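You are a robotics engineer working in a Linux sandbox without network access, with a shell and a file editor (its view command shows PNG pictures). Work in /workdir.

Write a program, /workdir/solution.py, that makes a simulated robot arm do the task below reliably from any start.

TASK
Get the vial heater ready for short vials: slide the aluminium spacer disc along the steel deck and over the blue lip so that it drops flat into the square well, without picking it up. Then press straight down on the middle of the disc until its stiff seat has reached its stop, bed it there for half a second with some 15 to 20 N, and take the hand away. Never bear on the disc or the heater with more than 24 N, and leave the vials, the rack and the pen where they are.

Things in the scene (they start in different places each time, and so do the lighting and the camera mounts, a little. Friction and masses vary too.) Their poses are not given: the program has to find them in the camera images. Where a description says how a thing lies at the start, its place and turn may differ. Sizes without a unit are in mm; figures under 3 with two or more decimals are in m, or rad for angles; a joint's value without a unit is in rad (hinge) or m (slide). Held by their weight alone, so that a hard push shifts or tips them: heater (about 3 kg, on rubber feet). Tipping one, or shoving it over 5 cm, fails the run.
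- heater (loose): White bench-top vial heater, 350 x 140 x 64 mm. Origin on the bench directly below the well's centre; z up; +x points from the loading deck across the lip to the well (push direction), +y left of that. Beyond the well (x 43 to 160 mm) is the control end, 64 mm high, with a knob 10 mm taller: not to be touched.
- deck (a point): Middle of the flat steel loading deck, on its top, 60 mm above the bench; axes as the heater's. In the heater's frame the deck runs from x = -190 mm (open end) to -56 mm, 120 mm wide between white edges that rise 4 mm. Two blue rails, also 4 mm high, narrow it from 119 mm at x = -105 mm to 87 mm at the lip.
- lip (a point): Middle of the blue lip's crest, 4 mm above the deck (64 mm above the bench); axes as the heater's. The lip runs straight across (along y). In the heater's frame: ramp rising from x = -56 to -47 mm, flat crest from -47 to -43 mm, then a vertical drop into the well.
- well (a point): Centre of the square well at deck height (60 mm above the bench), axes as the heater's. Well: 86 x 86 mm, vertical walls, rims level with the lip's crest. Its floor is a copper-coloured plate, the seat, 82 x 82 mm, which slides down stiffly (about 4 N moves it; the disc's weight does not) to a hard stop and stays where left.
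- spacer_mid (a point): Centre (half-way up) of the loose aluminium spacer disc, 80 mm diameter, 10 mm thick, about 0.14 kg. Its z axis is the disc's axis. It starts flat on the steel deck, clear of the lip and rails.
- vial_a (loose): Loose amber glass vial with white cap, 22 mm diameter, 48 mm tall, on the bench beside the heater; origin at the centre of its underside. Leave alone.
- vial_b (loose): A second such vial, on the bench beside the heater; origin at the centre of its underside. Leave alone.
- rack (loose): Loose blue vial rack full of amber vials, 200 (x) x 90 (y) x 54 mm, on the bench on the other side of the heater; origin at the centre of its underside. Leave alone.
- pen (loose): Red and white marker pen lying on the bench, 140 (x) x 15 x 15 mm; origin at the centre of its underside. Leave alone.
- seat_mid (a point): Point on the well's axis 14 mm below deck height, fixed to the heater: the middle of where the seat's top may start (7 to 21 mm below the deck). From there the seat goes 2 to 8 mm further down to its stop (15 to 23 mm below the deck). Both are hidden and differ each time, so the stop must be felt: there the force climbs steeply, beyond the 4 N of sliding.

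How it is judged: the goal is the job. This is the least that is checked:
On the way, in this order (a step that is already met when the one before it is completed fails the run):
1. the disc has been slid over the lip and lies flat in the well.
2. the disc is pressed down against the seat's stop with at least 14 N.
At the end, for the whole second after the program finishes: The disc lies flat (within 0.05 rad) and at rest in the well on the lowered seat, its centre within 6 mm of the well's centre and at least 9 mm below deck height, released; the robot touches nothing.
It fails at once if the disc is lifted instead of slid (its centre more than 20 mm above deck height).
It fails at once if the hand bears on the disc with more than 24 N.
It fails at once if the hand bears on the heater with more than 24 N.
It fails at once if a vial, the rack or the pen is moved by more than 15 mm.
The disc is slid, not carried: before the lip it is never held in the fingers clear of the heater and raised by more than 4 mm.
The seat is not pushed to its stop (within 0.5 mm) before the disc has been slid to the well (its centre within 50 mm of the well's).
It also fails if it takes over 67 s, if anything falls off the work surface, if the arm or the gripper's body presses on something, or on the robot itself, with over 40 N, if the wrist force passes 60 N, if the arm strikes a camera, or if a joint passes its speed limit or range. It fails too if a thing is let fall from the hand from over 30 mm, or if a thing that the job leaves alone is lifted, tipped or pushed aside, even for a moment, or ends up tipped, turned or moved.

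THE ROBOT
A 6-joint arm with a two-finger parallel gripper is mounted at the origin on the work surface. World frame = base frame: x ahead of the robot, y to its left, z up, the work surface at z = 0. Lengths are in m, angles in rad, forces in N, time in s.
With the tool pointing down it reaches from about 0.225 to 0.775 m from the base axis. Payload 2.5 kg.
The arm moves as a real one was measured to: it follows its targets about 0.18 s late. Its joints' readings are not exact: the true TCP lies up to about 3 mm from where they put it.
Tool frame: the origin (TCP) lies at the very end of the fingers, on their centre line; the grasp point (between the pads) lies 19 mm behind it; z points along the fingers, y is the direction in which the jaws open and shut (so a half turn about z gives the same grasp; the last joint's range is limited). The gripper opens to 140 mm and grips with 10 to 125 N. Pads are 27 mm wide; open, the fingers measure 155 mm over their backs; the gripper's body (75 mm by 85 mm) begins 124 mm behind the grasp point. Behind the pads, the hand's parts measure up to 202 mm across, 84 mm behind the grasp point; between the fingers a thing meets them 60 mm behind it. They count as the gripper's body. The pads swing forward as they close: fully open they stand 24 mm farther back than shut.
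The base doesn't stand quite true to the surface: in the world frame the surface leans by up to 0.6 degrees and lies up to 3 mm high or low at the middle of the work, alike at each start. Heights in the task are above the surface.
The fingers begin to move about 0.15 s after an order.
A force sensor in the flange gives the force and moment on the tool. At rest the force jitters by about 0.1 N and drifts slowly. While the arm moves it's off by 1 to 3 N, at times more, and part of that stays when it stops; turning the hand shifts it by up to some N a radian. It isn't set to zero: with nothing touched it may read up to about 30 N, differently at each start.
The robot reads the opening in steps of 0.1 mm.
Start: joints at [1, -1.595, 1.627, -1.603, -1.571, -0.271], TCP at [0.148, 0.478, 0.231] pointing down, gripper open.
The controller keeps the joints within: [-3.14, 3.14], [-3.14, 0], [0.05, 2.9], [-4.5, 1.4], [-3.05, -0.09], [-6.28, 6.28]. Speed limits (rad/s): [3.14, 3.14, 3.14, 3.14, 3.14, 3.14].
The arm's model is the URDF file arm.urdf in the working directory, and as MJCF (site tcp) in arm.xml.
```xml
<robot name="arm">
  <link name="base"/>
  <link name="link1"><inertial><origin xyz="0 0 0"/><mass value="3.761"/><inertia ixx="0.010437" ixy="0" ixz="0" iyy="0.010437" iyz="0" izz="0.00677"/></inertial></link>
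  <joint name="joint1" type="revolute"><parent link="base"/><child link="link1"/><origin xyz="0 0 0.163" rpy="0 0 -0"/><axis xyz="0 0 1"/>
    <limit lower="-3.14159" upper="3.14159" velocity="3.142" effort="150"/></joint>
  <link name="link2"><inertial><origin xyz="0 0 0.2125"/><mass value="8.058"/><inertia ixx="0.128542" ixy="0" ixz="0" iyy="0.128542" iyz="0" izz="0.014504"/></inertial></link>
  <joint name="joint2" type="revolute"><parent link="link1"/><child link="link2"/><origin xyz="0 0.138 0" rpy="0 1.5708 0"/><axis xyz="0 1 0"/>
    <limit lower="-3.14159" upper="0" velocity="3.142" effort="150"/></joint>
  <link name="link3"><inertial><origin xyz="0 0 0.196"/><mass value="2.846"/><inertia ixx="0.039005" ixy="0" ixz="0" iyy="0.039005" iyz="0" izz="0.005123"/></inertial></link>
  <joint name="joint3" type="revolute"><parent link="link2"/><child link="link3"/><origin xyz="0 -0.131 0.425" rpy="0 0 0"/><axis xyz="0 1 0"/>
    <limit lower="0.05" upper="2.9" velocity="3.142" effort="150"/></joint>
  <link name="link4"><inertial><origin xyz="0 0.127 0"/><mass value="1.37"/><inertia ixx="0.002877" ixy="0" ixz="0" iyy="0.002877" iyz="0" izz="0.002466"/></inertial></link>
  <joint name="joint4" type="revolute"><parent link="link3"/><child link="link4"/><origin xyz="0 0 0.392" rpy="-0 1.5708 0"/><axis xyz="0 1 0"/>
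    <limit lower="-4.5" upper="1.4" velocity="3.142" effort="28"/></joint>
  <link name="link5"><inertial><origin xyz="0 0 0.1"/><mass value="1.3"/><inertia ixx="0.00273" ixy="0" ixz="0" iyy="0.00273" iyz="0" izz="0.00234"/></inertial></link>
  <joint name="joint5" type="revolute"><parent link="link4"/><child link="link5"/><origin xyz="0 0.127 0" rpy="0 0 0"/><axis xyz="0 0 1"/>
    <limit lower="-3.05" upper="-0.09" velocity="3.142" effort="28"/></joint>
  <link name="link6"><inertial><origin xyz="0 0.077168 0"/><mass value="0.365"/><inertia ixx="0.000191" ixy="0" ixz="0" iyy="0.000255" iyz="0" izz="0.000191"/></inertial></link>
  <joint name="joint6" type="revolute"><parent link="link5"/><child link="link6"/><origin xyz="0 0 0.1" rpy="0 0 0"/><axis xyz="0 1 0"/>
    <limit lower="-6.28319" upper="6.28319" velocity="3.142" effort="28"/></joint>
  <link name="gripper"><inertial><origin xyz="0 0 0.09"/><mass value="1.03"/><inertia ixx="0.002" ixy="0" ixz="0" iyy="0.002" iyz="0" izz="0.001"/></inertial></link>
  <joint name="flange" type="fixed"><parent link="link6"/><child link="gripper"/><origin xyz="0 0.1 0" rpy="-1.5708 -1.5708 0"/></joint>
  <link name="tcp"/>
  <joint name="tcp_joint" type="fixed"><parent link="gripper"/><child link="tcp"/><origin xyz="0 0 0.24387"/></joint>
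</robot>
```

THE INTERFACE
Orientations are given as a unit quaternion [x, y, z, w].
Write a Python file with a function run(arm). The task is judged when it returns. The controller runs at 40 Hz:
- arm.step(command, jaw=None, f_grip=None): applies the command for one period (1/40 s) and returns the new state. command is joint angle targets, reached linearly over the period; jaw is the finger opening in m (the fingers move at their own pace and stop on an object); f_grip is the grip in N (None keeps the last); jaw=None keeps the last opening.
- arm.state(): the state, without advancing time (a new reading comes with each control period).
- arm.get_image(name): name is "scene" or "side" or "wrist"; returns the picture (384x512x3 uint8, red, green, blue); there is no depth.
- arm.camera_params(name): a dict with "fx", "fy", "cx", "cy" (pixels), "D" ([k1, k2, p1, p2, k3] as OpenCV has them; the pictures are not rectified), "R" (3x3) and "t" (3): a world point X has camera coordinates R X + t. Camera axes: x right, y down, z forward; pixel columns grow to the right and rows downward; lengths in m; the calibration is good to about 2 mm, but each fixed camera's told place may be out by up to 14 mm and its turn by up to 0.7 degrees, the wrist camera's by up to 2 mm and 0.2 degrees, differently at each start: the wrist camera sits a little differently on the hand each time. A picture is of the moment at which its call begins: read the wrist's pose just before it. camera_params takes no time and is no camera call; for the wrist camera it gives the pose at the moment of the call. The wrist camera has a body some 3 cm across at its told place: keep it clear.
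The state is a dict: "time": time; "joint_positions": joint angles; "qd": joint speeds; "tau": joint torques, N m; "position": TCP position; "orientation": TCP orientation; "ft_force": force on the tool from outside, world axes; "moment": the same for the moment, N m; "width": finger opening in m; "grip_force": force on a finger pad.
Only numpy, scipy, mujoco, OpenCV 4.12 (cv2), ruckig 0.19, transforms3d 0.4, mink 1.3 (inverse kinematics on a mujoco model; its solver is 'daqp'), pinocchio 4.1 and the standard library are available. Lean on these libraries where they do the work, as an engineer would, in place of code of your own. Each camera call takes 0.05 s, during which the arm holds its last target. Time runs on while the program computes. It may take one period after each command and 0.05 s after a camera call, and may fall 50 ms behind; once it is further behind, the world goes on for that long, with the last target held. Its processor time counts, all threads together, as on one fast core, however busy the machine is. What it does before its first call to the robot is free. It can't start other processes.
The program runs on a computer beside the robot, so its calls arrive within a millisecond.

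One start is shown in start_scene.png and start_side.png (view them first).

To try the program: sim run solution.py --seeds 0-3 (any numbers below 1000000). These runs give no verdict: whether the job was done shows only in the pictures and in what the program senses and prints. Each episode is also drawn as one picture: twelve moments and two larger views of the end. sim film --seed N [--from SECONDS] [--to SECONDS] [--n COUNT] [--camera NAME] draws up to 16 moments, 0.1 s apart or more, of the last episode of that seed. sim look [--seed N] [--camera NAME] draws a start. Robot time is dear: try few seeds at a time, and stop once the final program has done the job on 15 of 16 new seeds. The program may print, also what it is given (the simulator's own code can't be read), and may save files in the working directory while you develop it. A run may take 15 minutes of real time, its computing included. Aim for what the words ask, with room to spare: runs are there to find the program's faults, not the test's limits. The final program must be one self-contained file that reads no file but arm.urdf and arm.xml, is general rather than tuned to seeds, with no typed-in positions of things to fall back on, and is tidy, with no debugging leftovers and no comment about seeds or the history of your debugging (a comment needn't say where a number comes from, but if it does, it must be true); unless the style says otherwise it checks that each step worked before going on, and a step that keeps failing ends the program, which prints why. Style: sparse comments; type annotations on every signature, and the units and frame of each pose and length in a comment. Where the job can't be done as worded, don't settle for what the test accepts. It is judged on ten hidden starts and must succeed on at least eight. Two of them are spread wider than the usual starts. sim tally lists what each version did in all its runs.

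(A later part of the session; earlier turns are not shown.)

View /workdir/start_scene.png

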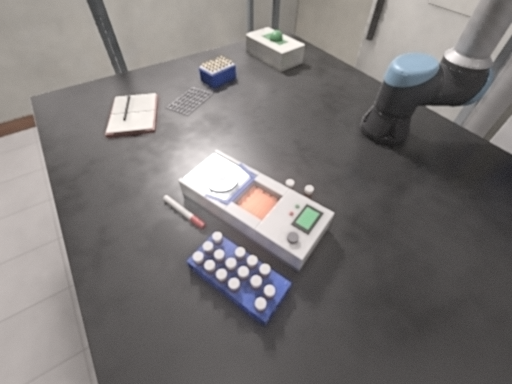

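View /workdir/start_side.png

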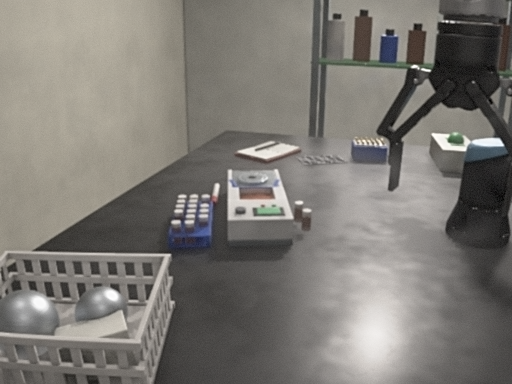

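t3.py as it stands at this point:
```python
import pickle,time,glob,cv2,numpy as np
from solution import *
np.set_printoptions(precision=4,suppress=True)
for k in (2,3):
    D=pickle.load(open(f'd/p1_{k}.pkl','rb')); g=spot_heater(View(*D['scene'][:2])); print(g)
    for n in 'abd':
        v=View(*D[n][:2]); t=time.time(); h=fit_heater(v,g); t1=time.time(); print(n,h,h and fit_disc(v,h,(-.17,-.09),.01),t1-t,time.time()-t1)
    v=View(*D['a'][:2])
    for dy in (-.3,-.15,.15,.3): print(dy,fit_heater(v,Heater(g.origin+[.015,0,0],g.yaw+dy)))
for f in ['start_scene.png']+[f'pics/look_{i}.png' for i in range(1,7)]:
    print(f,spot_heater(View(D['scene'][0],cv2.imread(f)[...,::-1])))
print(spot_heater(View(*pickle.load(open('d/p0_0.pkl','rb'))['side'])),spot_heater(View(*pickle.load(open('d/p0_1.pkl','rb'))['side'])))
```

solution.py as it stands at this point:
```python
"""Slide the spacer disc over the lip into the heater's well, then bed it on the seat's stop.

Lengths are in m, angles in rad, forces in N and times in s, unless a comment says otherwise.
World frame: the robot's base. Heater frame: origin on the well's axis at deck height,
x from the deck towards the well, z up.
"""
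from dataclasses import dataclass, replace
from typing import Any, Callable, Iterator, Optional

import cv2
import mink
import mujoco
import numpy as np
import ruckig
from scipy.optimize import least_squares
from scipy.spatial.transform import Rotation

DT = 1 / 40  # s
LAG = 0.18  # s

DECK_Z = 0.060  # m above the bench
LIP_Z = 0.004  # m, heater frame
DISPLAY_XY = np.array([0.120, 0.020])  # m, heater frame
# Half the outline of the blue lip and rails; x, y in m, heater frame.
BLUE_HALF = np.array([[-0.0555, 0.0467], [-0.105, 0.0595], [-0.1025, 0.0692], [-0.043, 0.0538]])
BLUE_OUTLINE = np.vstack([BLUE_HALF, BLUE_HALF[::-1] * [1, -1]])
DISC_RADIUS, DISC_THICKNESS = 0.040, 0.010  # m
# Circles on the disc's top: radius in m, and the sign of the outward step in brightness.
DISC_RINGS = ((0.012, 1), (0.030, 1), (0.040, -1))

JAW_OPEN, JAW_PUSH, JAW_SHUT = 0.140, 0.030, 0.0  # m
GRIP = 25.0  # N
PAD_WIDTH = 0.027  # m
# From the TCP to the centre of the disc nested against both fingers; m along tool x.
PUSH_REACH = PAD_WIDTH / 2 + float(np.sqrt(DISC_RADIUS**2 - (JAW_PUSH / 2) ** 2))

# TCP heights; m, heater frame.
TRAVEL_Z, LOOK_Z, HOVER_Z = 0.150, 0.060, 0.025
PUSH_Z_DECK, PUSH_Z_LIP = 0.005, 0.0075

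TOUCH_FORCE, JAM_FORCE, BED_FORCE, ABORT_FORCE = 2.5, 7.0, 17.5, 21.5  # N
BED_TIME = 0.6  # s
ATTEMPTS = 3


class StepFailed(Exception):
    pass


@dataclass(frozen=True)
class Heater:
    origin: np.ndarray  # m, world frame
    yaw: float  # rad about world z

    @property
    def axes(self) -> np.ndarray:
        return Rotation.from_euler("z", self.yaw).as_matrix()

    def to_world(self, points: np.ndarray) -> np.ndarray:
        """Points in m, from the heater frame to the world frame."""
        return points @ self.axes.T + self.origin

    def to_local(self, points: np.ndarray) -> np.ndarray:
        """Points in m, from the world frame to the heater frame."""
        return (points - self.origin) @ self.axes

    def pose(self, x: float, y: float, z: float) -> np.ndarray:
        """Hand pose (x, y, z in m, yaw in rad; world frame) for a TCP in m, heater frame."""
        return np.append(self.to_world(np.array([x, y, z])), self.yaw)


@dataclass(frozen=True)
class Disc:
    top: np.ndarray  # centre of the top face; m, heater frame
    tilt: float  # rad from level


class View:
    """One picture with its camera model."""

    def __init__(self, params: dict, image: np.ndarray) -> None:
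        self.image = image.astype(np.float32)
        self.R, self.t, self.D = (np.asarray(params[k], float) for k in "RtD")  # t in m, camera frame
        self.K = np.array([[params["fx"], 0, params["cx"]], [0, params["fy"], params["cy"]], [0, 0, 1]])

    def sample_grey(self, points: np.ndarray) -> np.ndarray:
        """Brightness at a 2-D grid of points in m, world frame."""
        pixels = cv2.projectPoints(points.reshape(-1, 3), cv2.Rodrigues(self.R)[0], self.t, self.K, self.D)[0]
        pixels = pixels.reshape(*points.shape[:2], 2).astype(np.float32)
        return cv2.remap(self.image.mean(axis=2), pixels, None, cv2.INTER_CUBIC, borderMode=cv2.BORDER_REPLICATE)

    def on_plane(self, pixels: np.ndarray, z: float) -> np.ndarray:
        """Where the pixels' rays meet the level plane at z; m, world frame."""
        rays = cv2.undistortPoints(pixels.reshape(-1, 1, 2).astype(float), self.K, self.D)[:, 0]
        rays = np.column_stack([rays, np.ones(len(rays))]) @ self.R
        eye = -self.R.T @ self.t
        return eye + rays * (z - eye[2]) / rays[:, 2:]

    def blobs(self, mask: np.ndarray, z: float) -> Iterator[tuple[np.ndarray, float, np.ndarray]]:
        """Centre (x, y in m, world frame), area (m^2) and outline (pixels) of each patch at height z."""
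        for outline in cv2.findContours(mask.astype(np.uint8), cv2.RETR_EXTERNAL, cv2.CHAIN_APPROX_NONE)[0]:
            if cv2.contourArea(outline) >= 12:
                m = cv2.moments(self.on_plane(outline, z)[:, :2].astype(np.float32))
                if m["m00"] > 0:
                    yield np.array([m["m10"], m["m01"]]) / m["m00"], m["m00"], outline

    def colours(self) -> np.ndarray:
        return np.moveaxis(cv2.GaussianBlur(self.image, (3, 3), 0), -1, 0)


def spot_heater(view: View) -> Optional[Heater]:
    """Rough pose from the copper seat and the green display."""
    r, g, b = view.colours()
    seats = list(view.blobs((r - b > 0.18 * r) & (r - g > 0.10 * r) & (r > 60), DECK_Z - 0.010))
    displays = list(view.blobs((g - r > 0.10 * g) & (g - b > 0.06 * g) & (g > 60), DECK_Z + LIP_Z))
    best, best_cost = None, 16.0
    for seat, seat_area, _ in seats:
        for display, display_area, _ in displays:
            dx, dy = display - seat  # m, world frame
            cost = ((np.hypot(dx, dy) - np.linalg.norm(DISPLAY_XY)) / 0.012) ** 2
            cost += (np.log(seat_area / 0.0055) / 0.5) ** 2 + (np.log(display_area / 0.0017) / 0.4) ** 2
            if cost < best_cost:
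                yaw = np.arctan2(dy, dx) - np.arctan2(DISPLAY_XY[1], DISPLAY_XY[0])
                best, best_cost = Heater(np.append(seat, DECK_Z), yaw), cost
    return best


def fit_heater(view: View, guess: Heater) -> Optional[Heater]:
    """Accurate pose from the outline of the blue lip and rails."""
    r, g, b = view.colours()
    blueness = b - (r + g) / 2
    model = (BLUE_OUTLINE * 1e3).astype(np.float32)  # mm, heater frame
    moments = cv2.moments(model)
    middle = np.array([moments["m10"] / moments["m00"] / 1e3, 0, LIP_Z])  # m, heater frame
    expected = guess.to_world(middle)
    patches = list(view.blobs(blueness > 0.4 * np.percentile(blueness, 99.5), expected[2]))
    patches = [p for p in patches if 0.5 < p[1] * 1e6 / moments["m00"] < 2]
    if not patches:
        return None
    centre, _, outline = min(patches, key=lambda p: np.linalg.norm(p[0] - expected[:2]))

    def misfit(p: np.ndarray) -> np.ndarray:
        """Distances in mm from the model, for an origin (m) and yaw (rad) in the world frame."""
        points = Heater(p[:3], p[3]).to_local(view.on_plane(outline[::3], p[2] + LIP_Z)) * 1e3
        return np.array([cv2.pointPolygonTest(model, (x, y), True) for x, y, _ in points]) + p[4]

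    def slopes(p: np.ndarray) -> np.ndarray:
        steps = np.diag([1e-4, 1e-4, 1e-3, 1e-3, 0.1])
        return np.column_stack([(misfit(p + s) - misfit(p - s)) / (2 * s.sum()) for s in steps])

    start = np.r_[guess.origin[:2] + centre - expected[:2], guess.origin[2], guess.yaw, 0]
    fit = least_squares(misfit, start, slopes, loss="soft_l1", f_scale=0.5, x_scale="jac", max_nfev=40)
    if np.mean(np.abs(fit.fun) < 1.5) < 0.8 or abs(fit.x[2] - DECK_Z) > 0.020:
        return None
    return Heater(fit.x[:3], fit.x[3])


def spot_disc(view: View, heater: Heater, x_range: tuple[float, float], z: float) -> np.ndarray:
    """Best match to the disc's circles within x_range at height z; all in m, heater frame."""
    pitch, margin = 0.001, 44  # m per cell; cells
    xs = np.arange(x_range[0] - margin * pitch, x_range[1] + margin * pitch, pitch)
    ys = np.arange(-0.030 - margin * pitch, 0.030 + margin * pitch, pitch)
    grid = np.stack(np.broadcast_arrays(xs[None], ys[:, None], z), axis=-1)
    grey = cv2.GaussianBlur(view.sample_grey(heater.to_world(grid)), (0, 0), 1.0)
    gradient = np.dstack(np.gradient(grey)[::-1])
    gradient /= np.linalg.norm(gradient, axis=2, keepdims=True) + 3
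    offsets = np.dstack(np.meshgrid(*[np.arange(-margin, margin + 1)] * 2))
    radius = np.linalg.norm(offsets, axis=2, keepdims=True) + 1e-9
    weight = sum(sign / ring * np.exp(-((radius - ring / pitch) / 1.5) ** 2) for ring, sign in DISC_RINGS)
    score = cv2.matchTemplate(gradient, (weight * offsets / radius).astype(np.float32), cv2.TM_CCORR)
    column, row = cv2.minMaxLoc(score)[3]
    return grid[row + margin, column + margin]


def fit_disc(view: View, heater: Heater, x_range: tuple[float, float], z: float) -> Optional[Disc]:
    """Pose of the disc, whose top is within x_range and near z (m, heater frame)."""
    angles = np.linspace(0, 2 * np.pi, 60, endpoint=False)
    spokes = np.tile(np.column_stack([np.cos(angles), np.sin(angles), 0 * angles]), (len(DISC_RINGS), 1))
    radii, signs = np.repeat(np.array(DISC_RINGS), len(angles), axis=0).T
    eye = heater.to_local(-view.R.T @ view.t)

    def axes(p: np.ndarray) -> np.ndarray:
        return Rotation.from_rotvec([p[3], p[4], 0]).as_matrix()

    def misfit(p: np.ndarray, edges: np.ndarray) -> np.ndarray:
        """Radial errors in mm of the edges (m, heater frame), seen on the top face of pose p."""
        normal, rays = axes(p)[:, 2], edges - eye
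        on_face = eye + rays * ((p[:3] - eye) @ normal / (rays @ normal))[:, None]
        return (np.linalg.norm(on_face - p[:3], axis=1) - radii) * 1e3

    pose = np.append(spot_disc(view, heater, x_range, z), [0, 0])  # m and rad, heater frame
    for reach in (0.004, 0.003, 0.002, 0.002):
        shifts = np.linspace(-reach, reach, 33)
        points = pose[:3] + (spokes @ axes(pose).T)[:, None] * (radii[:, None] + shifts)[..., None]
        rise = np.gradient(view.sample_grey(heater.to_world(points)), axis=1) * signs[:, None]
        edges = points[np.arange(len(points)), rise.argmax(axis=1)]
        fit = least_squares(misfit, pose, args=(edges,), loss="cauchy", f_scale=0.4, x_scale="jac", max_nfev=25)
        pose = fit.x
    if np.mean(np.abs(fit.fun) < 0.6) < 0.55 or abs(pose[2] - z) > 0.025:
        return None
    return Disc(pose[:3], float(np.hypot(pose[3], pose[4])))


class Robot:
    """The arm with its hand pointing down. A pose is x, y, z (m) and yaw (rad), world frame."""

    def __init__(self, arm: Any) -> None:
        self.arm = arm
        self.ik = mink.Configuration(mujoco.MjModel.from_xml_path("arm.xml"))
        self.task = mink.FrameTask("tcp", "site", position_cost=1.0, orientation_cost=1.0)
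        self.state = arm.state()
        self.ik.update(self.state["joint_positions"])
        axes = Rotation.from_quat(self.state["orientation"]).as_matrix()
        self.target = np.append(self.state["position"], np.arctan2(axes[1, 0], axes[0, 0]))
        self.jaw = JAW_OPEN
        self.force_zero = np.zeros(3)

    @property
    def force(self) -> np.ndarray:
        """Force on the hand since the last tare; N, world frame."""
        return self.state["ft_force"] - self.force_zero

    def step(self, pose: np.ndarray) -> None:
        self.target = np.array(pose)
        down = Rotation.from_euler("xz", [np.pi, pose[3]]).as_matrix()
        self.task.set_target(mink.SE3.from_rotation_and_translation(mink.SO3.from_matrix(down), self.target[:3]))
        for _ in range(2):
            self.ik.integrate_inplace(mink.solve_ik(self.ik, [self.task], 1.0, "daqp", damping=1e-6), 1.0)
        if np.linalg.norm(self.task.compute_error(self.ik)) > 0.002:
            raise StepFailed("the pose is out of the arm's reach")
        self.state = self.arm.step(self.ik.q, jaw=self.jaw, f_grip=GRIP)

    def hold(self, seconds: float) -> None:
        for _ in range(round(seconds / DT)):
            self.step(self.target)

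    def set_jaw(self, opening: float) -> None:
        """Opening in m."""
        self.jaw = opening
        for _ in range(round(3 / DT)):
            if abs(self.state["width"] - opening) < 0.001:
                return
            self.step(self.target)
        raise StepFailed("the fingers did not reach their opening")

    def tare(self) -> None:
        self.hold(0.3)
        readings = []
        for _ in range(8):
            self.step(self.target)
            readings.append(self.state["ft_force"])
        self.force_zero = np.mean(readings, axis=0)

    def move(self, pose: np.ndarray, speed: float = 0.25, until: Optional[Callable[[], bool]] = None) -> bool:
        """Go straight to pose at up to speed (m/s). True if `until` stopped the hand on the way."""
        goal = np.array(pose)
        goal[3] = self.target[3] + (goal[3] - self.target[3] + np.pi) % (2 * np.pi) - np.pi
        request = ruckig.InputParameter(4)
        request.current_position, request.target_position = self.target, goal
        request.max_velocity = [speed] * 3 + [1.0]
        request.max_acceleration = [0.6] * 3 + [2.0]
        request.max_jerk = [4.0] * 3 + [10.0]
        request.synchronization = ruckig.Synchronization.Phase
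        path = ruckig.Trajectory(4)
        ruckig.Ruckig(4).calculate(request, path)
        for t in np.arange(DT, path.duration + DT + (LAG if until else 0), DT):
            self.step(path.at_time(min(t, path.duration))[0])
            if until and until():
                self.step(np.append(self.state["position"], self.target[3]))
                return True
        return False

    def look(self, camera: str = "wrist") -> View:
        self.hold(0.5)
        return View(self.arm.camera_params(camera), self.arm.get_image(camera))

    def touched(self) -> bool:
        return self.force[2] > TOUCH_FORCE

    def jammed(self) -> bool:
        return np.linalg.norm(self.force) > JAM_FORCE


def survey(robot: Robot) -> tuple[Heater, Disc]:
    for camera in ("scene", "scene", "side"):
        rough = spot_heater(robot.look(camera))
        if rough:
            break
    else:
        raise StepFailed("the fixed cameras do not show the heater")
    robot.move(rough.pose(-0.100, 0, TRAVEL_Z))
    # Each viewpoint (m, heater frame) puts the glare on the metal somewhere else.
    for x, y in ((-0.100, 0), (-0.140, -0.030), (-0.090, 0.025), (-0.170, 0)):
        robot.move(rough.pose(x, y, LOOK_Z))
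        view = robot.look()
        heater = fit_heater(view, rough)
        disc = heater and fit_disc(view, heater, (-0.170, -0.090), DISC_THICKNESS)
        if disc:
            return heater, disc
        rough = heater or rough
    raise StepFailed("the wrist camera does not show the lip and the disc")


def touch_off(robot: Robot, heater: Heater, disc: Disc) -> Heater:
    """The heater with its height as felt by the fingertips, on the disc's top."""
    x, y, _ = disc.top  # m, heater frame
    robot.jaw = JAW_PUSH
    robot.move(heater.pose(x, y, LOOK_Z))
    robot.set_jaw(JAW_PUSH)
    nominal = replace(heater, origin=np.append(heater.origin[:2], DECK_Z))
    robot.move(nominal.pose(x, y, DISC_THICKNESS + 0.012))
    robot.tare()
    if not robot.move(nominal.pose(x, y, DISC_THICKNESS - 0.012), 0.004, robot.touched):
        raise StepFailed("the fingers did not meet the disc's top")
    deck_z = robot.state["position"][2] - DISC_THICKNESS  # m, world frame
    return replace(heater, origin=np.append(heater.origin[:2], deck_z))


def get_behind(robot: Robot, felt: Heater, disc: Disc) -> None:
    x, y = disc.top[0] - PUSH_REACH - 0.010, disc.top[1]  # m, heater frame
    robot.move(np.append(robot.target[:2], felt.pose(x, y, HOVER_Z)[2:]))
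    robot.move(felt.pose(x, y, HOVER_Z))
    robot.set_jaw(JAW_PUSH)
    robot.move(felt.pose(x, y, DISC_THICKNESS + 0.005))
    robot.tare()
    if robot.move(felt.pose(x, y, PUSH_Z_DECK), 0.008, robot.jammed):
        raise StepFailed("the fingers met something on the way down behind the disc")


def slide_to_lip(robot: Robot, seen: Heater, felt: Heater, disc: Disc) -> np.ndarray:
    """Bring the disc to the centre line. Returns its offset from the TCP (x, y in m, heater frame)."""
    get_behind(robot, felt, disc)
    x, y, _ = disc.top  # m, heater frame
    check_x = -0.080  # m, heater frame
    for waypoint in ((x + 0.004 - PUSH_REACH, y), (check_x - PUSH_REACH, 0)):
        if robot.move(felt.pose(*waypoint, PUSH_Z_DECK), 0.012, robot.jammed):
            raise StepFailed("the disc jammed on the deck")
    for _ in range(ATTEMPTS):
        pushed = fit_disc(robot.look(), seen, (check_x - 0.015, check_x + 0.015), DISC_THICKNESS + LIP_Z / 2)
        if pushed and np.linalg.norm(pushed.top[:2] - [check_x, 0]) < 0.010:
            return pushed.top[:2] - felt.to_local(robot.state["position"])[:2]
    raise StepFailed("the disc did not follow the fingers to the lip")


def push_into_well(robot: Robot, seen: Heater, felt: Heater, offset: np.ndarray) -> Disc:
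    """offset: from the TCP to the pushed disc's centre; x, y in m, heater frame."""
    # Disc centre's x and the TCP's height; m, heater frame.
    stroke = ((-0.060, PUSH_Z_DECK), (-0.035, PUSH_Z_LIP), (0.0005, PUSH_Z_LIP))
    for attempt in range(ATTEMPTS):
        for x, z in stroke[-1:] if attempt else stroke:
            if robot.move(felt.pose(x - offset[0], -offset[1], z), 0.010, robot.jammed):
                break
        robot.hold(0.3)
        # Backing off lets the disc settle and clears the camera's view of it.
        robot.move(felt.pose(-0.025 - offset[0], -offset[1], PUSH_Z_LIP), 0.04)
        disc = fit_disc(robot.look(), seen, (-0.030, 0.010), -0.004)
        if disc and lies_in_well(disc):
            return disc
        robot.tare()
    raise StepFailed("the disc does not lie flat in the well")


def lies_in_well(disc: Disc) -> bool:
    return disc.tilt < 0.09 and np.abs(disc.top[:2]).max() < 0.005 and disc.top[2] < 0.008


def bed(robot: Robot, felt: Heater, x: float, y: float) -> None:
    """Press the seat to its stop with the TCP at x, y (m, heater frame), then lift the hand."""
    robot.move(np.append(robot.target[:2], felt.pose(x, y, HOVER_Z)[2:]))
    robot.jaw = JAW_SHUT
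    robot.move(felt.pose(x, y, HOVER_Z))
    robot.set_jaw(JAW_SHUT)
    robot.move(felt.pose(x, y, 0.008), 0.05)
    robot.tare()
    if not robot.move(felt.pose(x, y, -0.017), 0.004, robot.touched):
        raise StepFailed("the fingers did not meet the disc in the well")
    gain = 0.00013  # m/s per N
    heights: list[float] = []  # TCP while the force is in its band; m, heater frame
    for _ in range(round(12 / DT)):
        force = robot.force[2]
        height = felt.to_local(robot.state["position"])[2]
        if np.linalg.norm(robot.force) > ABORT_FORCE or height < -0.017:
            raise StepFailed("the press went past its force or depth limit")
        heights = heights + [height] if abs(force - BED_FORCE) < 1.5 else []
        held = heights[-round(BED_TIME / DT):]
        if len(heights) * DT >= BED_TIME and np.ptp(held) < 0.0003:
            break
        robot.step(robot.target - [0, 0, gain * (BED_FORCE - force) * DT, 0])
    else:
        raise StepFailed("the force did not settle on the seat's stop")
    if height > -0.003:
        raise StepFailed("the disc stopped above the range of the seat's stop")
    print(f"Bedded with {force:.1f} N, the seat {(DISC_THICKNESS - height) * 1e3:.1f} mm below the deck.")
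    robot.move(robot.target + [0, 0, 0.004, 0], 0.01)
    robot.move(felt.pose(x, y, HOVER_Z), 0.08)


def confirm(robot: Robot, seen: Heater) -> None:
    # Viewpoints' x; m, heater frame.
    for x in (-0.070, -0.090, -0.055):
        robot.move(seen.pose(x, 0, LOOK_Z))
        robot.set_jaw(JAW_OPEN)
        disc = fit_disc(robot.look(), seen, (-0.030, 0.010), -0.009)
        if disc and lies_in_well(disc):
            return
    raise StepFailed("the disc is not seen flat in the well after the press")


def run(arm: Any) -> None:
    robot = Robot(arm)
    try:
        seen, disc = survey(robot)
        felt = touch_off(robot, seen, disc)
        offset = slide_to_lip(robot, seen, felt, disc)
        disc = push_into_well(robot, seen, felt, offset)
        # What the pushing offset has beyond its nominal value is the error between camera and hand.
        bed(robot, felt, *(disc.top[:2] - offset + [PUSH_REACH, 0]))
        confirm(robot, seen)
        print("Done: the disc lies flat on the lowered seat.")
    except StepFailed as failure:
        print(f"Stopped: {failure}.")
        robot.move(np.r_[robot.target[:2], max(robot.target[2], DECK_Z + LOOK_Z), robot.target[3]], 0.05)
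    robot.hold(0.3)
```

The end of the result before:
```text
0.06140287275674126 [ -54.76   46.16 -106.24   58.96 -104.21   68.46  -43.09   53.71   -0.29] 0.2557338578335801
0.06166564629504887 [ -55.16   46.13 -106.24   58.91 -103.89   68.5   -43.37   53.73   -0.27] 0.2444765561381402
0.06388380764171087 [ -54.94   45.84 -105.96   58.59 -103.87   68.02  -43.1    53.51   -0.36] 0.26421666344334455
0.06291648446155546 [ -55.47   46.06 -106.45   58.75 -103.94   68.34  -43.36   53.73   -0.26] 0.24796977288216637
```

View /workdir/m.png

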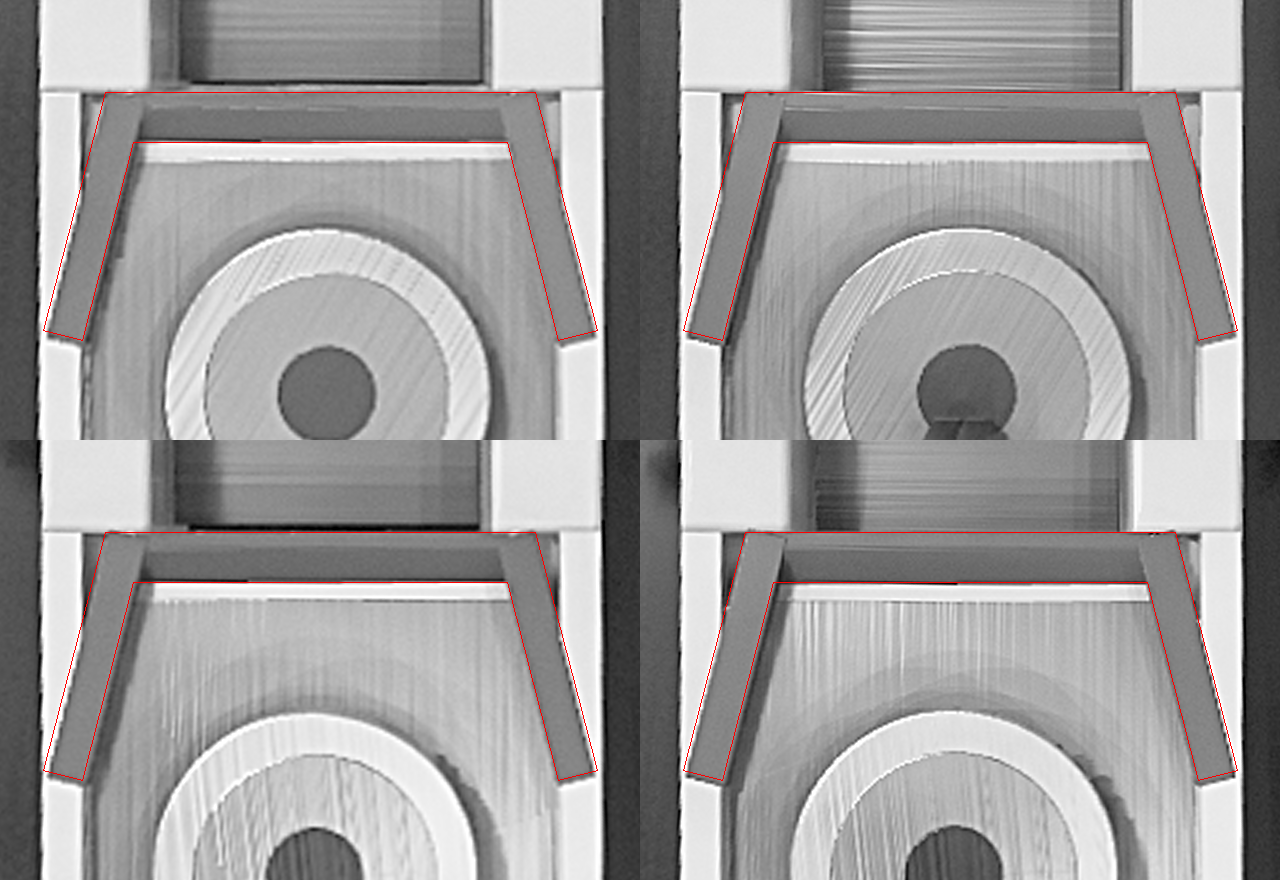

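```bash
cd /workdir; python3 - <<'E'
s=open('solution.py').read()
s=s.replace("[[-0.0555, 0.0467], [-0.105, 0.0595], [-0.1025, 0.0692], [-0.043, 0.0538]]","[[-0.0552, 0.0460], [-0.1064, 0.0588], [-0.1041, 0.0684], [-0.0433, 0.0537]]")
s=s.replace('''    start = np.r_[guess.origin[:2] + centre - expected[:2], guess.origin[2], guess.yaw, 0]
    fit = least_squares(misfit, start, slopes, loss="soft_l1", f_scale=0.5, x_scale="jac", max_nfev=40)
    if np.mean(np.abs(fit.fun) < 1.5) < 0.8 or abs(fit.x[2] - DECK_Z) > 0.020:
''','''    start = np.r_[guess.origin[:2] + centre - expected[:2], DECK_Z, guess.yaw, 0]
    play = np.array([0.05, 0.05, 0.012, 0.6, 1.0])
    fit = least_squares(misfit, start, slopes, (start - play, start + play), loss="soft_l1", x_scale=play, max_nfev=40)
    if np.mean(np.abs(fit.fun) < 1.2) < 0.85:
''')
s=s.replace('''"""Distances in mm from the model, for an origin (m) and yaw (rad) in the world frame."""''','''"""Distances in mm from the model. p: origin (m) and yaw (rad), world frame; colour bleed (mm)."""''')
open('solution.py','w').write(s)
E
python3 t3.py | head -16
cat > wrap.py <<'E'

import pickle, os
_run = run
def run(arm):
    np.set_printoptions(precision=4, suppress=True)
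    G = globals(); rec = {'log': [], 'views': [], 'marks': []}
    def trace(name):
        f = G[name]
        def g(*a):
            rec['marks'].append((name, len(rec['log'])))
            r = f(*a)
            if name == 'fit_disc': rec['views'].append((a[0].image.astype('u1'), a[0].R, a[0].t, a[0].K, a[0].D, a[1].origin, a[1].yaw, a[2], a[3]))
            if name == 'touch_off': rec['felt'] = (r.origin, r.yaw)
            if name in ('fit_disc','fit_heater','touch_off','slide_to_lip'): print(f"{arm.state()['time']:.1f}", name, r)
            return r
        G[name] = g
    for n in ('fit_heater','fit_disc','touch_off','get_behind','slide_to_lip','push_into_well','bed','confirm'): trace(n)
    st = Robot.step
    def step(self, p):
        st(self, p); s = self.state; rec['log'].append(np.r_[s['time'], self.target, s['position'], self.force, s['ft_force'], s['width']])
    Robot.step = step
    try: _run(arm)
    finally:
        n = f'd/r_{len(os.listdir("d"))}.pkl'; print(n); pickle.dump(rec, open(n, 'wb'))
E
cat solution.py wrap.py > dev.py; sim run dev.py --seeds 0-1
```

```text
Heater(origin=array([0.4633, 0.2018, 0.06  ]), yaw=np.float64(2.0074077244544237))
a Heater(origin=array([0.4576, 0.2036, 0.0619]), yaw=np.float64(2.0293037017528723)) Disc(top=array([-0.1171, -0.0018,  0.0096]), tilt=0.016556764968973285) 0.11043453216552734 0.11405515670776367
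b Heater(origin=array([0.4576, 0.2036, 0.0618]), yaw=np.float64(2.029379511592638)) Disc(top=array([-0.1173, -0.0017,  0.0089]), tilt=0.021273276530837635) 0.11428594589233398 0.12259864807128906
d Heater(origin=array([0.4576, 0.2034, 0.0621]), yaw=np.float64(2.0300167922964207)) Disc(top=array([-0.1167, -0.002 ,  0.0096]), tilt=0.0373822406805481) 0.13316750526428223 0.1313304901123047
-0.3 Heater(origin=array([0.4576, 0.2036, 0.0619]), yaw=np.float64(2.029284972686207))
-0.15 Heater(origin=array([0.4576, 0.2036, 0.0619]), yaw=np.float64(2.0293927535632172))
0.15 Heater(origin=array([0.4576, 0.2036, 0.0619]), yaw=np.float64(2.0292850093622725))
0.3 Heater(origin=array([0.4576, 0.2036, 0.0619]), yaw=np.float64(2.029293685812889))
Heater(origin=array([0.5878, 0.0075, 0.06  ]), yaw=np.float64(1.088717020552624))
a Heater(origin=array([0.5968, 0.0203, 0.0628]), yaw=np.float64(1.096556019914376)) Disc(top=array([-0.1274,  0.0012,  0.0107]), tilt=0.03233371021690295) 0.12287712097167969 0.11871552467346191
b Heater(origin=array([0.5968, 0.0203, 0.0628]), yaw=np.float64(1.096413924518643)) Disc(top=array([-0.1274,  0.0012,  0.0107]), tilt=0.04578912518722798) 0.16556859016418457 0.11502552032470703
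d Heater(origin=array([0.5966, 0.0201, 0.0628]), yaw=np.float64(1.0977010896597963)) Disc(top=array([-0.127 ,  0.0012,  0.0101]), tilt=0.032915043524209646) 0.09398365020751953 0.11952018737792969
-0.3 Heater(origin=array([0.5968, 0.0203, 0.0628]), yaw=np.float64(1.0965514617016705))
-0.15 Heater(origin=array([0.5968, 0.0203, 0.0628]), yaw=np.float64(1.0965535625564466))
0.15 Heater(origin=array([0.5968, 0.0203, 0.0628]), yaw=np.float64(1.0965701688357206))
0.3 Heater(origin=array([0.5968, 0.0203, 0.0628]), yaw=np.float64(1.0966407720271325))
seed 0: ran (44.53 s)
  peaks (forces smoothed over 0.04 s; joint_speed as a share of its limit): {'wrist_N': 17.41, 'joint_speed': 0.25}
  printed:
    4.9 fit_heater Heater(origin=array([0.5969, 0.0203, 0.0628]), yaw=np.float64(1.0965641311457162))
    4.9 fit_disc Disc(top=array([-0.1275,  0.0013,  0.0103]), tilt=0.02675228460829881)
    9.4 touch_off Heater(origin=array([0.5969, 0.0203, 0.0622]), yaw=np.float64(1.0965641311457162))
    18.5 fit_disc Disc(top=array([-0.0822,  0.0009,  0.0121]), tilt=0.08527896309149673)
    18.5 slide_to_lip [0.0485 0.0009]
    28.4 fit_disc Disc(top=array([-0.0029,  0.0002, -0.0054]), tilt=0.03761314243831105)
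    Bedded with 16.9 N, the seat 20.2 mm below the deck.
    42.9 fit_disc Disc(top=array([-0.0029, -0.0001, -0.0101]), tilt=0.059461069227147174)
    Done: the disc lies flat on the lowered seat.
    d/r_5.pkl
seed 1: ran (43.18 s)
  peaks (forces smoothed over 0.04 s; joint_speed as a share of its limit): {'wrist_N': 17.32, 'joint_speed': 0.41}
  printed:
    4.1 fit_heater Heater(origin=array([0.4575, 0.2036, 0.0617]), yaw=np.float64(2.030666283009493))
    4.1 fit_disc Disc(top=array([-0.1171, -0.0018,  0.01  ]), tilt=0.018382804751927974)
    8.8 touch_off Heater(origin=array([0.4575, 0.2036, 0.0615]), yaw=np.float64(2.030666283009493))
    17.1 fit_disc Disc(top=array([-0.0819,  0.0026,  0.0122]), tilt=0.08702254590900943)
    17.1 slide_to_lip [0.0487 0.0026]
    27.1 fit_disc Disc(top=array([ 0.0021, -0.0005, -0.0102]), tilt=0.013207508818712129)
    Bedded with 17.0 N, the seat 23.1 mm below the deck.
    41.6 fit_disc Disc(top=array([ 0.0018, -0.0009, -0.0133]), tilt=0.04397438067973179)
    Done: the disc lies flat on the lowered seat.
    d/r_4.pkl
seed 0 drawn, picture: /workdir/pics/film_6_0.png
seed 1 drawn, picture: /workdir/pics/film_6_1.png
2 run
```

View /workdir/pics/film_6_0.png

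```bash
cd /workdir; python3 -c "import matplotlib" ; cat > pl.py <<'E'
import pickle,sys,numpy as np,cv2
from solution import *
rows=[];ims=[]
for k in sys.argv[1:]:
    r=pickle.load(open(f'd/r_{k}.pkl','rb')); L=np.array(r['log']); H=Heater(*r['felt'])
    P=H.to_local(L[:,5:8])*1e3; F=L[:,8:11]@H.axes
    im=np.full((300,1536,3),255,'u1'); X=lambda t:(t-5)*36
    for f in range(-5,25,5): cv2.line(im,(0,240-f*10),(1536,240-f*10),(210,)*3); cv2.putText(im,str(f),(0,240-f*10),0,.4,0)
    for t in range(5,50,5): cv2.putText(im,str(t),(X(t),295),0,.4,0)
    for v,c in ((F[:,0],(0,0,255)),(F[:,1],(0,160,0)),(F[:,2],(255,0,0)),(P[:,2]/4,(0,0,0)),(P[:,0]/10+19,(200,0,200))):
        cv2.polylines(im,[np.c_[X(L[:,0]),240-v*10].astype('i4')],False,c)
    rows+= [im,np.hstack([cv2.resize(v[0][...,::-1],(384,288)) for v in (r['views']*2)[:4]])]
cv2.imwrite('m.png',np.vstack(rows))
E
python3 pl.py 5 4
```

View /workdir/m.png

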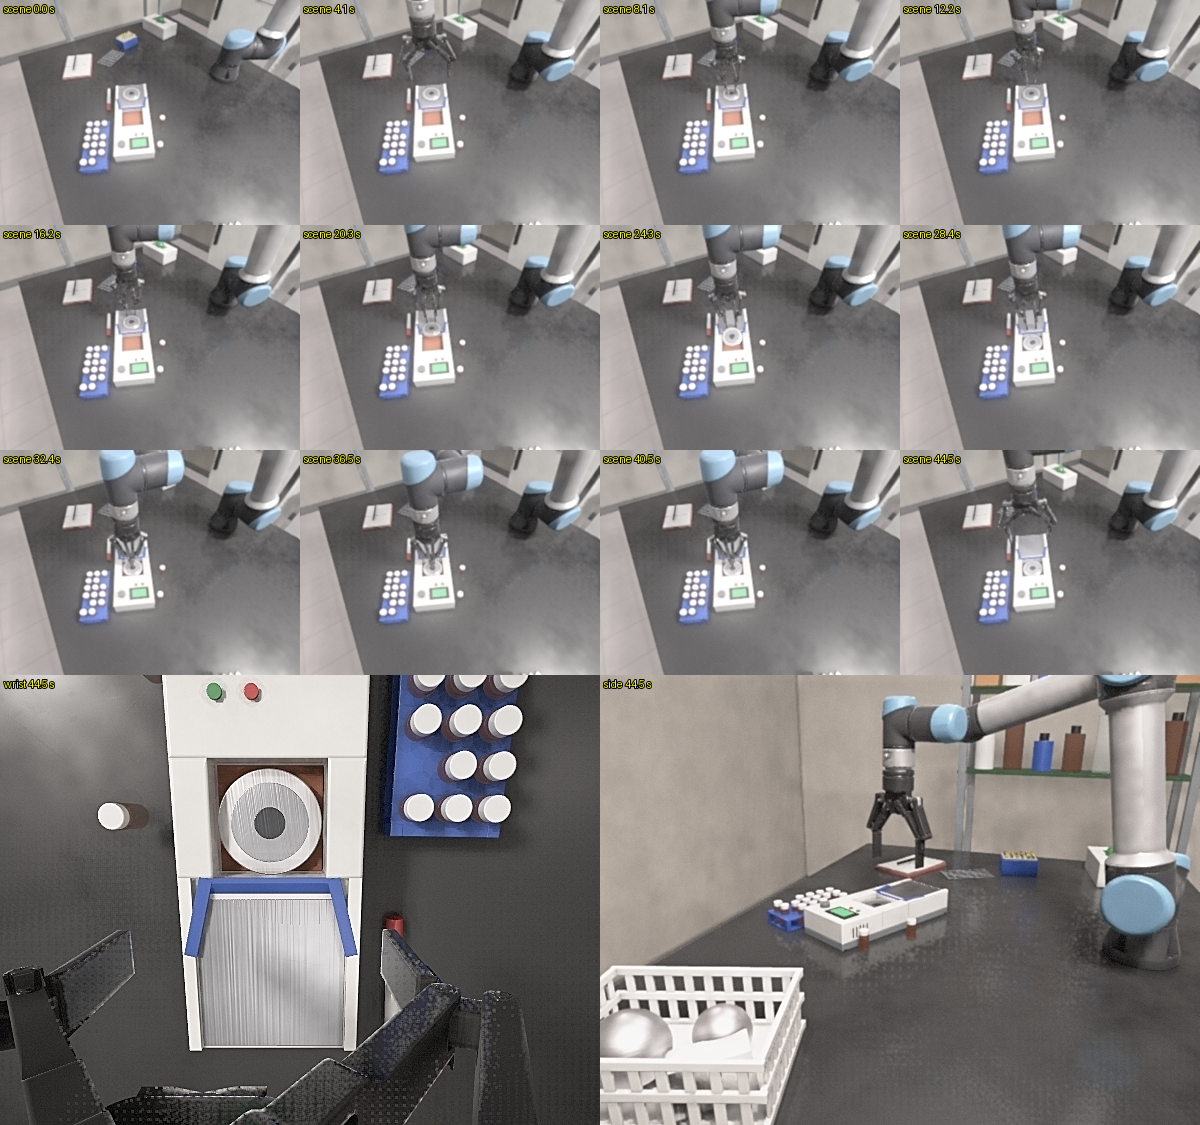

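```text
Traceback (most recent call last):
  File "<string>", line 1, in <module>
    import matplotlib
ModuleNotFoundError: No module named 'matplotlib'
```

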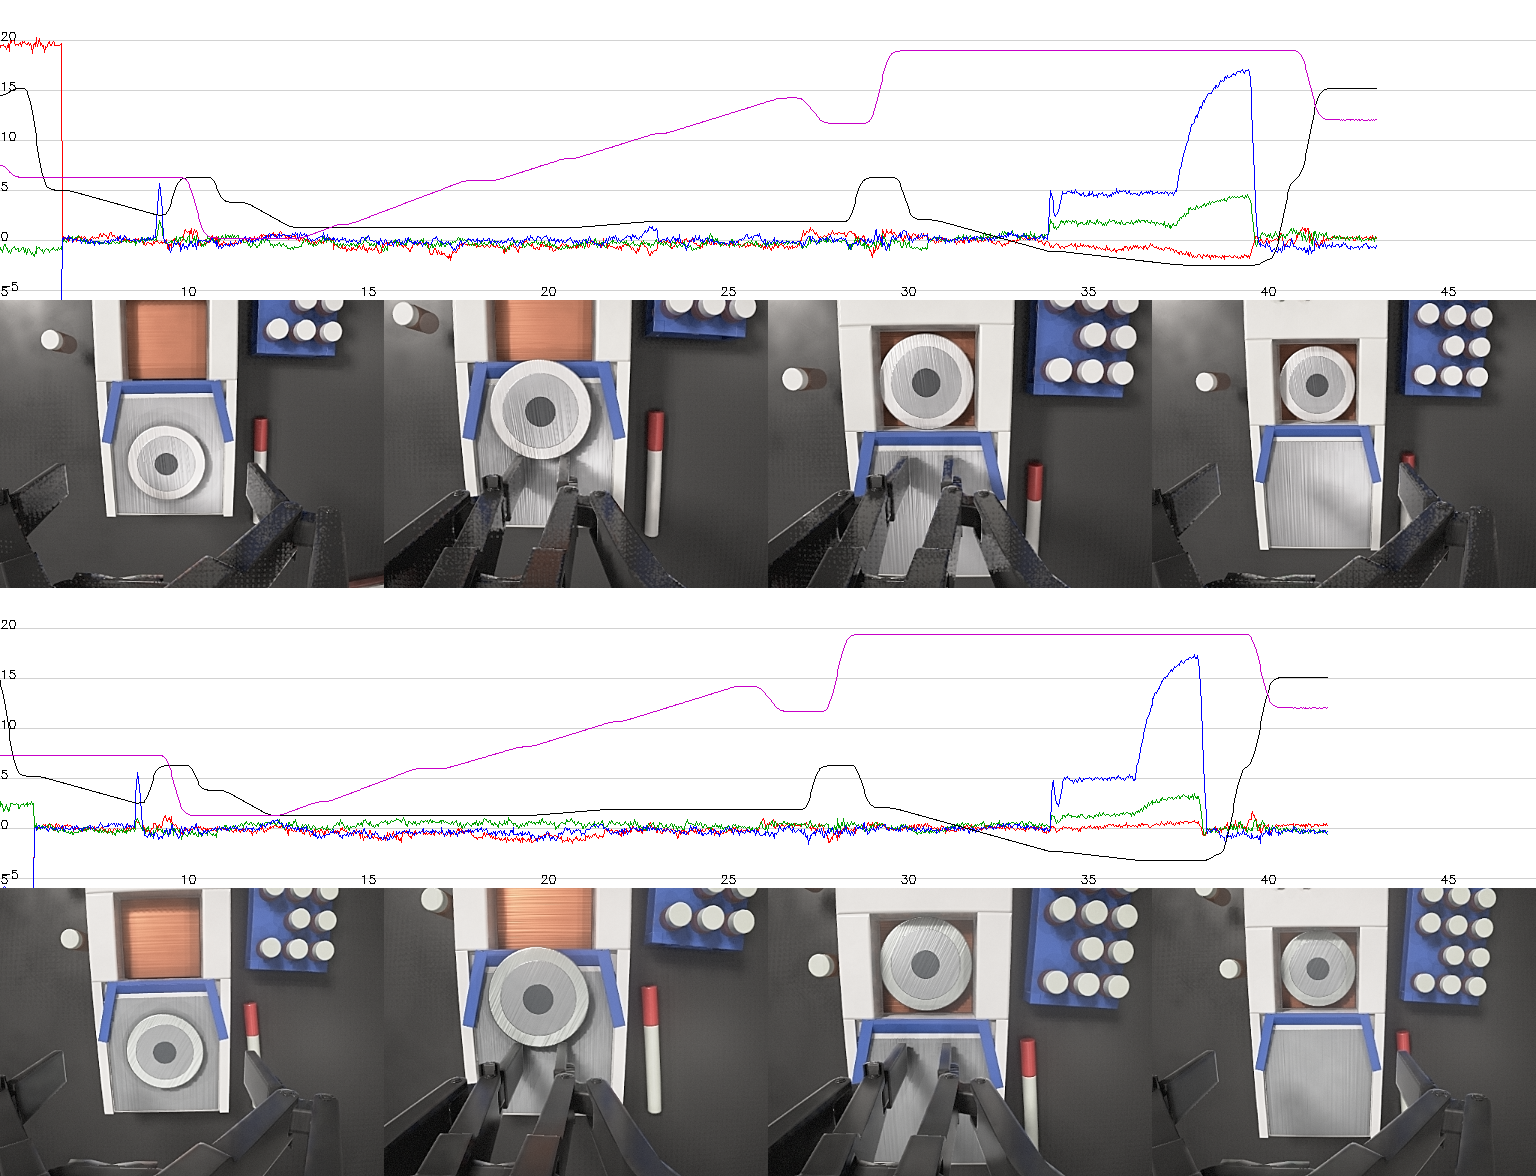

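```bash
cd /workdir; sim film --seed 1 --from 20.5 --to 26.5 --n 12 --camera wrist
```

```text
picture: /workdir/pics/part_0_1.png
```

View /workdir/pics/part_0_1.png

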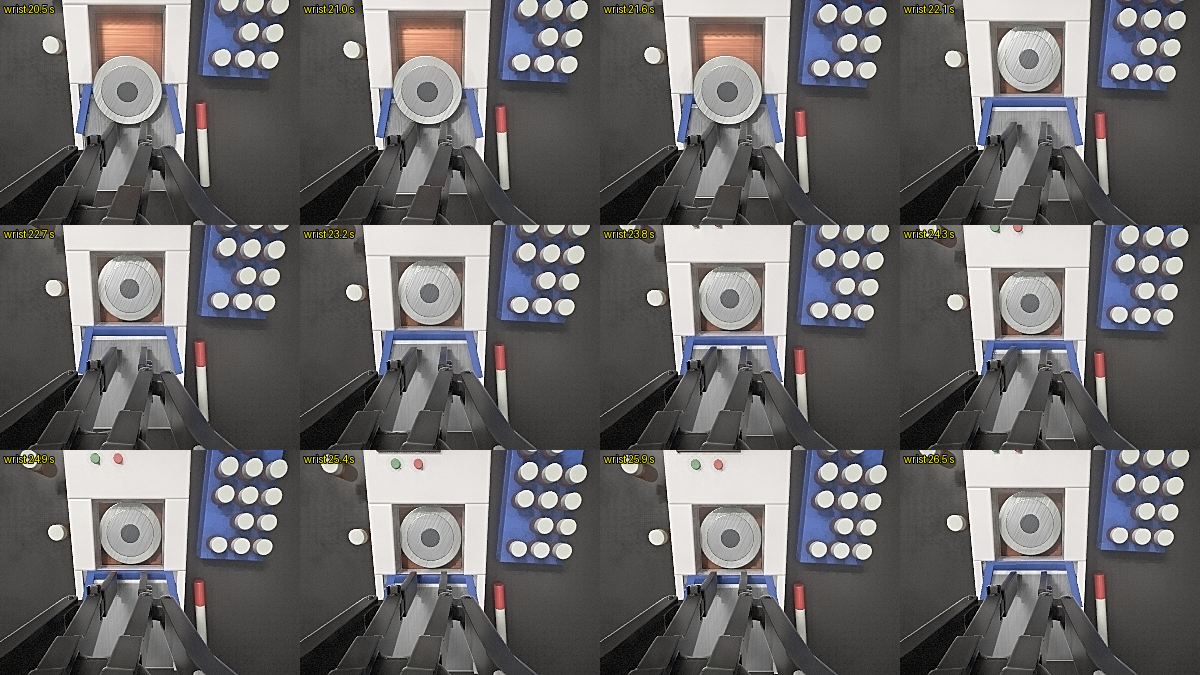

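```bash
cd /workdir; python3 - <<'E'
s=open('solution.py').read()
a=s.index("def slide_to_lip"); b=s.index("def bed(")
s=s[:a]+'''def find_disc(robot: Robot, seen: Heater, x_range: tuple[float, float], z: float) -> Optional[Disc]:
    """Look for the disc as fit_disc does, drawing the hand back for another view if need be."""
    start = robot.target
    for back in (0, 0.015, 0.030):  # m along the heater's -x
        robot.move(start - np.append(back * seen.axes[:, 0], 0), 0.05)
        disc = fit_disc(robot.look(), seen, x_range, z)
        if disc:
            return disc
    return None


def slide_to_lip(robot: Robot, seen: Heater, felt: Heater, disc: Disc) -> np.ndarray:
    """Steer the disc onto the centre line. Returns its offset from the TCP (x, y in m, heater frame)."""
    get_behind(robot, felt, disc)
    offset = np.array([PUSH_REACH, 0])
    if robot.move(felt.pose(*(disc.top[:2] + [0.004, 0] - offset), PUSH_Z_DECK), 0.012, robot.jammed):
        raise StepFailed("the disc jammed on the deck")
    for x in (-0.080, -0.062):  # disc centre; m, heater frame
        tcp = np.array([x, 0]) - offset
        if robot.move(felt.pose(*tcp, PUSH_Z_DECK), 0.012, robot.jammed):
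            raise StepFailed("the disc jammed before the lip")
        pushed = find_disc(robot, seen, (x - 0.015, x + 0.015), DISC_THICKNESS + LIP_Z / 2)
        if not pushed or np.linalg.norm(pushed.top[:2] - [x, 0]) > 0.012:
            raise StepFailed("the disc is not seen where the fingers pushed it")
        offset = pushed.top[:2] - tcp
    return offset


def push_into_well(robot: Robot, seen: Heater, felt: Heater, offset: np.ndarray) -> Disc:
    """offset: from the TCP to the pushed disc's centre; x, y in m, heater frame."""
    # Where each stroke takes the disc's centre; x in m, heater frame.
    rise_x, end_x, back_x = -0.038, 0.0, -0.025
    robot.move(felt.pose(rise_x - offset[0], -offset[1], PUSH_Z_LIP), 0.010, robot.jammed)
    for attempt in range(ATTEMPTS):
        robot.move(felt.pose(end_x + 0.001 * attempt - offset[0], -offset[1], PUSH_Z_LIP), 0.010, robot.jammed)
        # Backing off lets the disc settle and clears the camera's view of it.
        robot.move(felt.pose(back_x - offset[0], -offset[1], PUSH_Z_LIP), 0.04)
        disc = find_disc(robot, seen, (-0.030, 0.010), -0.004)
        if disc and lies_in_well(disc):
            return disc
        robot.tare()
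    raise StepFailed("the disc does not lie flat in the well")


def lies_in_well(disc: Disc) -> bool:
    # A disc with its rear still on the lip leans by 0.137 rad or more.
    return disc.tilt < 0.10 and np.abs(disc.top[:2]).max() < 0.0055 and disc.top[2] < 0.008


'''+s[b:]
s=s.replace('''    def touched(self) -> bool:
        return self.force[2] > TOUCH_FORCE

''','')
s=s.replace("TOUCH_FORCE, JAM_FORCE, BED_FORCE, ABORT_FORCE = 2.5, 7.0, 17.5, 21.5  # N","SEAT_TOUCH, DECK_TOUCH, JAM_FORCE, BED_FORCE, ABORT_FORCE = 2.5, 4.0, 7.0, 17.5, 21.5  # N")
s=s.replace("DISC_THICKNESS - 0.012), 0.004, robot.touched)","DISC_THICKNESS - 0.012), 0.004, lambda: robot.force[2] > DECK_TOUCH)")
s=s.replace("-0.017), 0.004, robot.touched)","-0.017), 0.004, lambda: robot.force[2] > SEAT_TOUCH)")
s=s.replace("for x in (-0.070, -0.090, -0.055):\n        robot.move(seen.pose(x, 0, LOOK_Z))\n        robot.set_jaw(JAW_OPEN)","for x in (-0.010, -0.045, -0.080):\n        robot.move(seen.pose(x, 0, LOOK_Z))\n        robot.set_jaw(JAW_OPEN)")
open('solution.py','w').write(s)
E
sed 's/end_x + 0.001 \* attempt/end_x - 0.007 * (attempt == 0)/' solution.py | cat - wrap.py > short.py; sim run short.py --seeds 0; cat solution.py wrap.py > dev.py; sim run dev.py --seeds 2-5
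```

```text
seed 0: ran (47.85 s)
  peaks (forces smoothed over 0.04 s; joint_speed as a share of its limit): {'wrist_N': 17.86, 'joint_speed': 0.25}
  printed:
    4.9 fit_heater Heater(origin=array([0.5969, 0.0203, 0.0628]), yaw=np.float64(1.0965641311457162))
    4.9 fit_disc Disc(top=array([-0.1275,  0.0013,  0.0103]), tilt=0.02675228460829881)
    9.4 touch_off Heater(origin=array([0.5969, 0.0203, 0.0621]), yaw=np.float64(1.0965641311457162))
    18.6 fit_disc Disc(top=array([-0.0822,  0.0008,  0.0123]), tilt=0.08554267625763178)
    20.9 fit_disc Disc(top=array([-0.0621, -0.    ,  0.0132]), tilt=0.11122887766286342)
    20.9 slide_to_lip [0.0483 0.0008]
    27.6 fit_disc Disc(top=array([-0.0064,  0.0002,  0.0051]), tilt=0.26343886049201204)
    31.9 fit_disc Disc(top=array([-0.003 ,  0.0003, -0.005 ]), tilt=0.0294595413375881)
    Bedded with 17.0 N, the seat 20.1 mm below the deck.
    46.2 fit_disc Disc(top=array([-0.0029, -0.0005, -0.0096]), tilt=0.03256875926430315)
    Done: the disc lies flat on the lowered seat.
    d/r_6.pkl
seed 0 drawn, picture: /workdir/pics/film_7_0.png
1 run
seed 2: ran (41.58 s)
  peaks (forces smoothed over 0.04 s; joint_speed as a share of its limit): {'wrist_N': 18.13, 'joint_speed': 0.3}
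  printed:
    5.3 fit_heater Heater(origin=array([ 0.4209, -0.1075,  0.0618]), yaw=np.float64(1.171836268099343))
    5.3 fit_disc Disc(top=array([-0.112 ,  0.0056,  0.0101]), tilt=0.012378351265506139)
    9.8 touch_off Heater(origin=array([ 0.4209, -0.1075,  0.0623]), yaw=np.float64(1.171836268099343))
    17.8 fit_disc Disc(top=array([-0.0823,  0.0008,  0.0133]), tilt=0.09317787014399975)
    20.1 fit_disc Disc(top=array([-0.0621, -0.0001,  0.0141]), tilt=0.11197902742648713)
    20.1 slide_to_lip [0.0482 0.0007]
    27.8 fit_disc Disc(top=array([-0.0031,  0.0003, -0.0049]), tilt=0.050403609331425896)
    Bedded with 17.4 N, the seat 17.7 mm below the deck.
    40.0 fit_disc Disc(top=array([-0.0029, -0.0006, -0.0062]), tilt=0.029151957440971453)
    Done: the disc lies flat on the lowered seat.
    d/r_7.pkl
seed 3: ran (45.0 s)
  peaks (forces smoothed over 0.04 s; joint_speed as a share of its limit): {'wrist_N': 17.36, 'joint_speed': 0.32}
  printed:
    4.9 fit_heater Heater(origin=array([0.427 , 0.0094, 0.063 ]), yaw=np.float64(1.6632937776322665))
    4.9 fit_disc Disc(top=array([-0.121 , -0.0015,  0.0101]), tilt=0.012297044107522229)
    9.5 touch_off Heater(origin=array([0.427 , 0.0094, 0.062 ]), yaw=np.float64(1.6632937776322665))
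    18.6 fit_disc Disc(top=array([-0.0809,  0.0014,  0.0123]), tilt=0.07435304176816507)
    21.1 fit_disc Disc(top=array([-0.0621,  0.    ,  0.0134]), tilt=0.10055744853905928)
    21.1 slide_to_lip [0.0496 0.0014]
    29.2 fit_disc Disc(top=array([-0.0027,  0.0002, -0.008 ]), tilt=0.06027781578231289)
    Bedded with 17.6 N, the seat 22.4 mm below the deck.
    43.4 fit_disc Disc(top=array([-0.0029, -0.0007, -0.0115]), tilt=0.02181730934030383)
    Done: the disc lies flat on the lowered seat.
    d/r_9.pkl
seed 4: ran (43.2 s)
  peaks (forces smoothed over 0.04 s; joint_speed as a share of its limit): {'wrist_N': 18.03, 'joint_speed': 0.26}
  printed:
    5.2 fit_heater Heater(origin=array([ 0.5471, -0.0426,  0.061 ]), yaw=np.float64(1.1616089326205117))
    5.2 fit_disc Disc(top=array([-0.1115, -0.003 ,  0.0089]), tilt=0.024263988765809107)
    9.7 touch_off Heater(origin=array([ 0.5471, -0.0426,  0.0622]), yaw=np.float64(1.1616089326205117))
    17.9 fit_disc Disc(top=array([-0.0806,  0.0013,  0.0117]), tilt=0.034154200426514826)
    20.1 fit_disc Disc(top=array([-0.0621,  0.0001,  0.0121]), tilt=0.059421544163305584)
    20.1 slide_to_lip [0.0499 0.0015]
    27.7 fit_disc Disc(top=array([-0.0025,  0.0002, -0.0051]), tilt=0.016246355435146537)
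    Bedded with 17.3 N, the seat 19.2 mm below the deck.
    41.6 fit_disc Disc(top=array([-0.003 , -0.0007, -0.0106]), tilt=0.018375651403952222)
    Done: the disc lies flat on the lowered seat.
    d/r_8.pkl
seed 5: ran (44.73 s)
  peaks (forces smoothed over 0.04 s; joint_speed as a share of its limit): {'wrist_N': 17.83, 'joint_speed': 0.26}
  printed:
    5.2 fit_heater Heater(origin=array([ 0.6599, -0.0431,  0.0619]), yaw=np.float64(1.3638509848479177))
    5.2 fit_disc Disc(top=array([-0.1216, -0.0028,  0.0099]), tilt=0.020810622058806568)
    9.6 touch_off Heater(origin=array([ 0.6599, -0.0431,  0.0626]), yaw=np.float64(1.3638509848479177))
    18.8 fit_disc Disc(top=array([-0.0795,  0.0006,  0.0122]), tilt=0.09032211622541396)
    21.1 fit_disc Disc(top=array([-0.0621,  0.0001,  0.0129]), tilt=0.1111783340239837)
    21.1 slide_to_lip [0.051  0.0007]
    29.1 fit_disc Disc(top=array([-0.0028,  0.0002, -0.0083]), tilt=0.03177237272704119)
    Bedded with 16.9 N, the seat 20.8 mm below the deck.
    43.1 fit_disc Disc(top=array([-0.0029, -0.0006, -0.0103]), tilt=0.024671892677409043)
    Done: the disc lies flat on the lowered seat.
    d/r_10.pkl
seed 2 drawn, picture: /workdir/pics/film_11_2.png
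seed 3 drawn, picture: /workdir/pics/film_11_3.png
seed 4 drawn, picture: /workdir/pics/film_11_4.png
seed 5 drawn, picture: /workdir/pics/film_11_5.png
4 run
```

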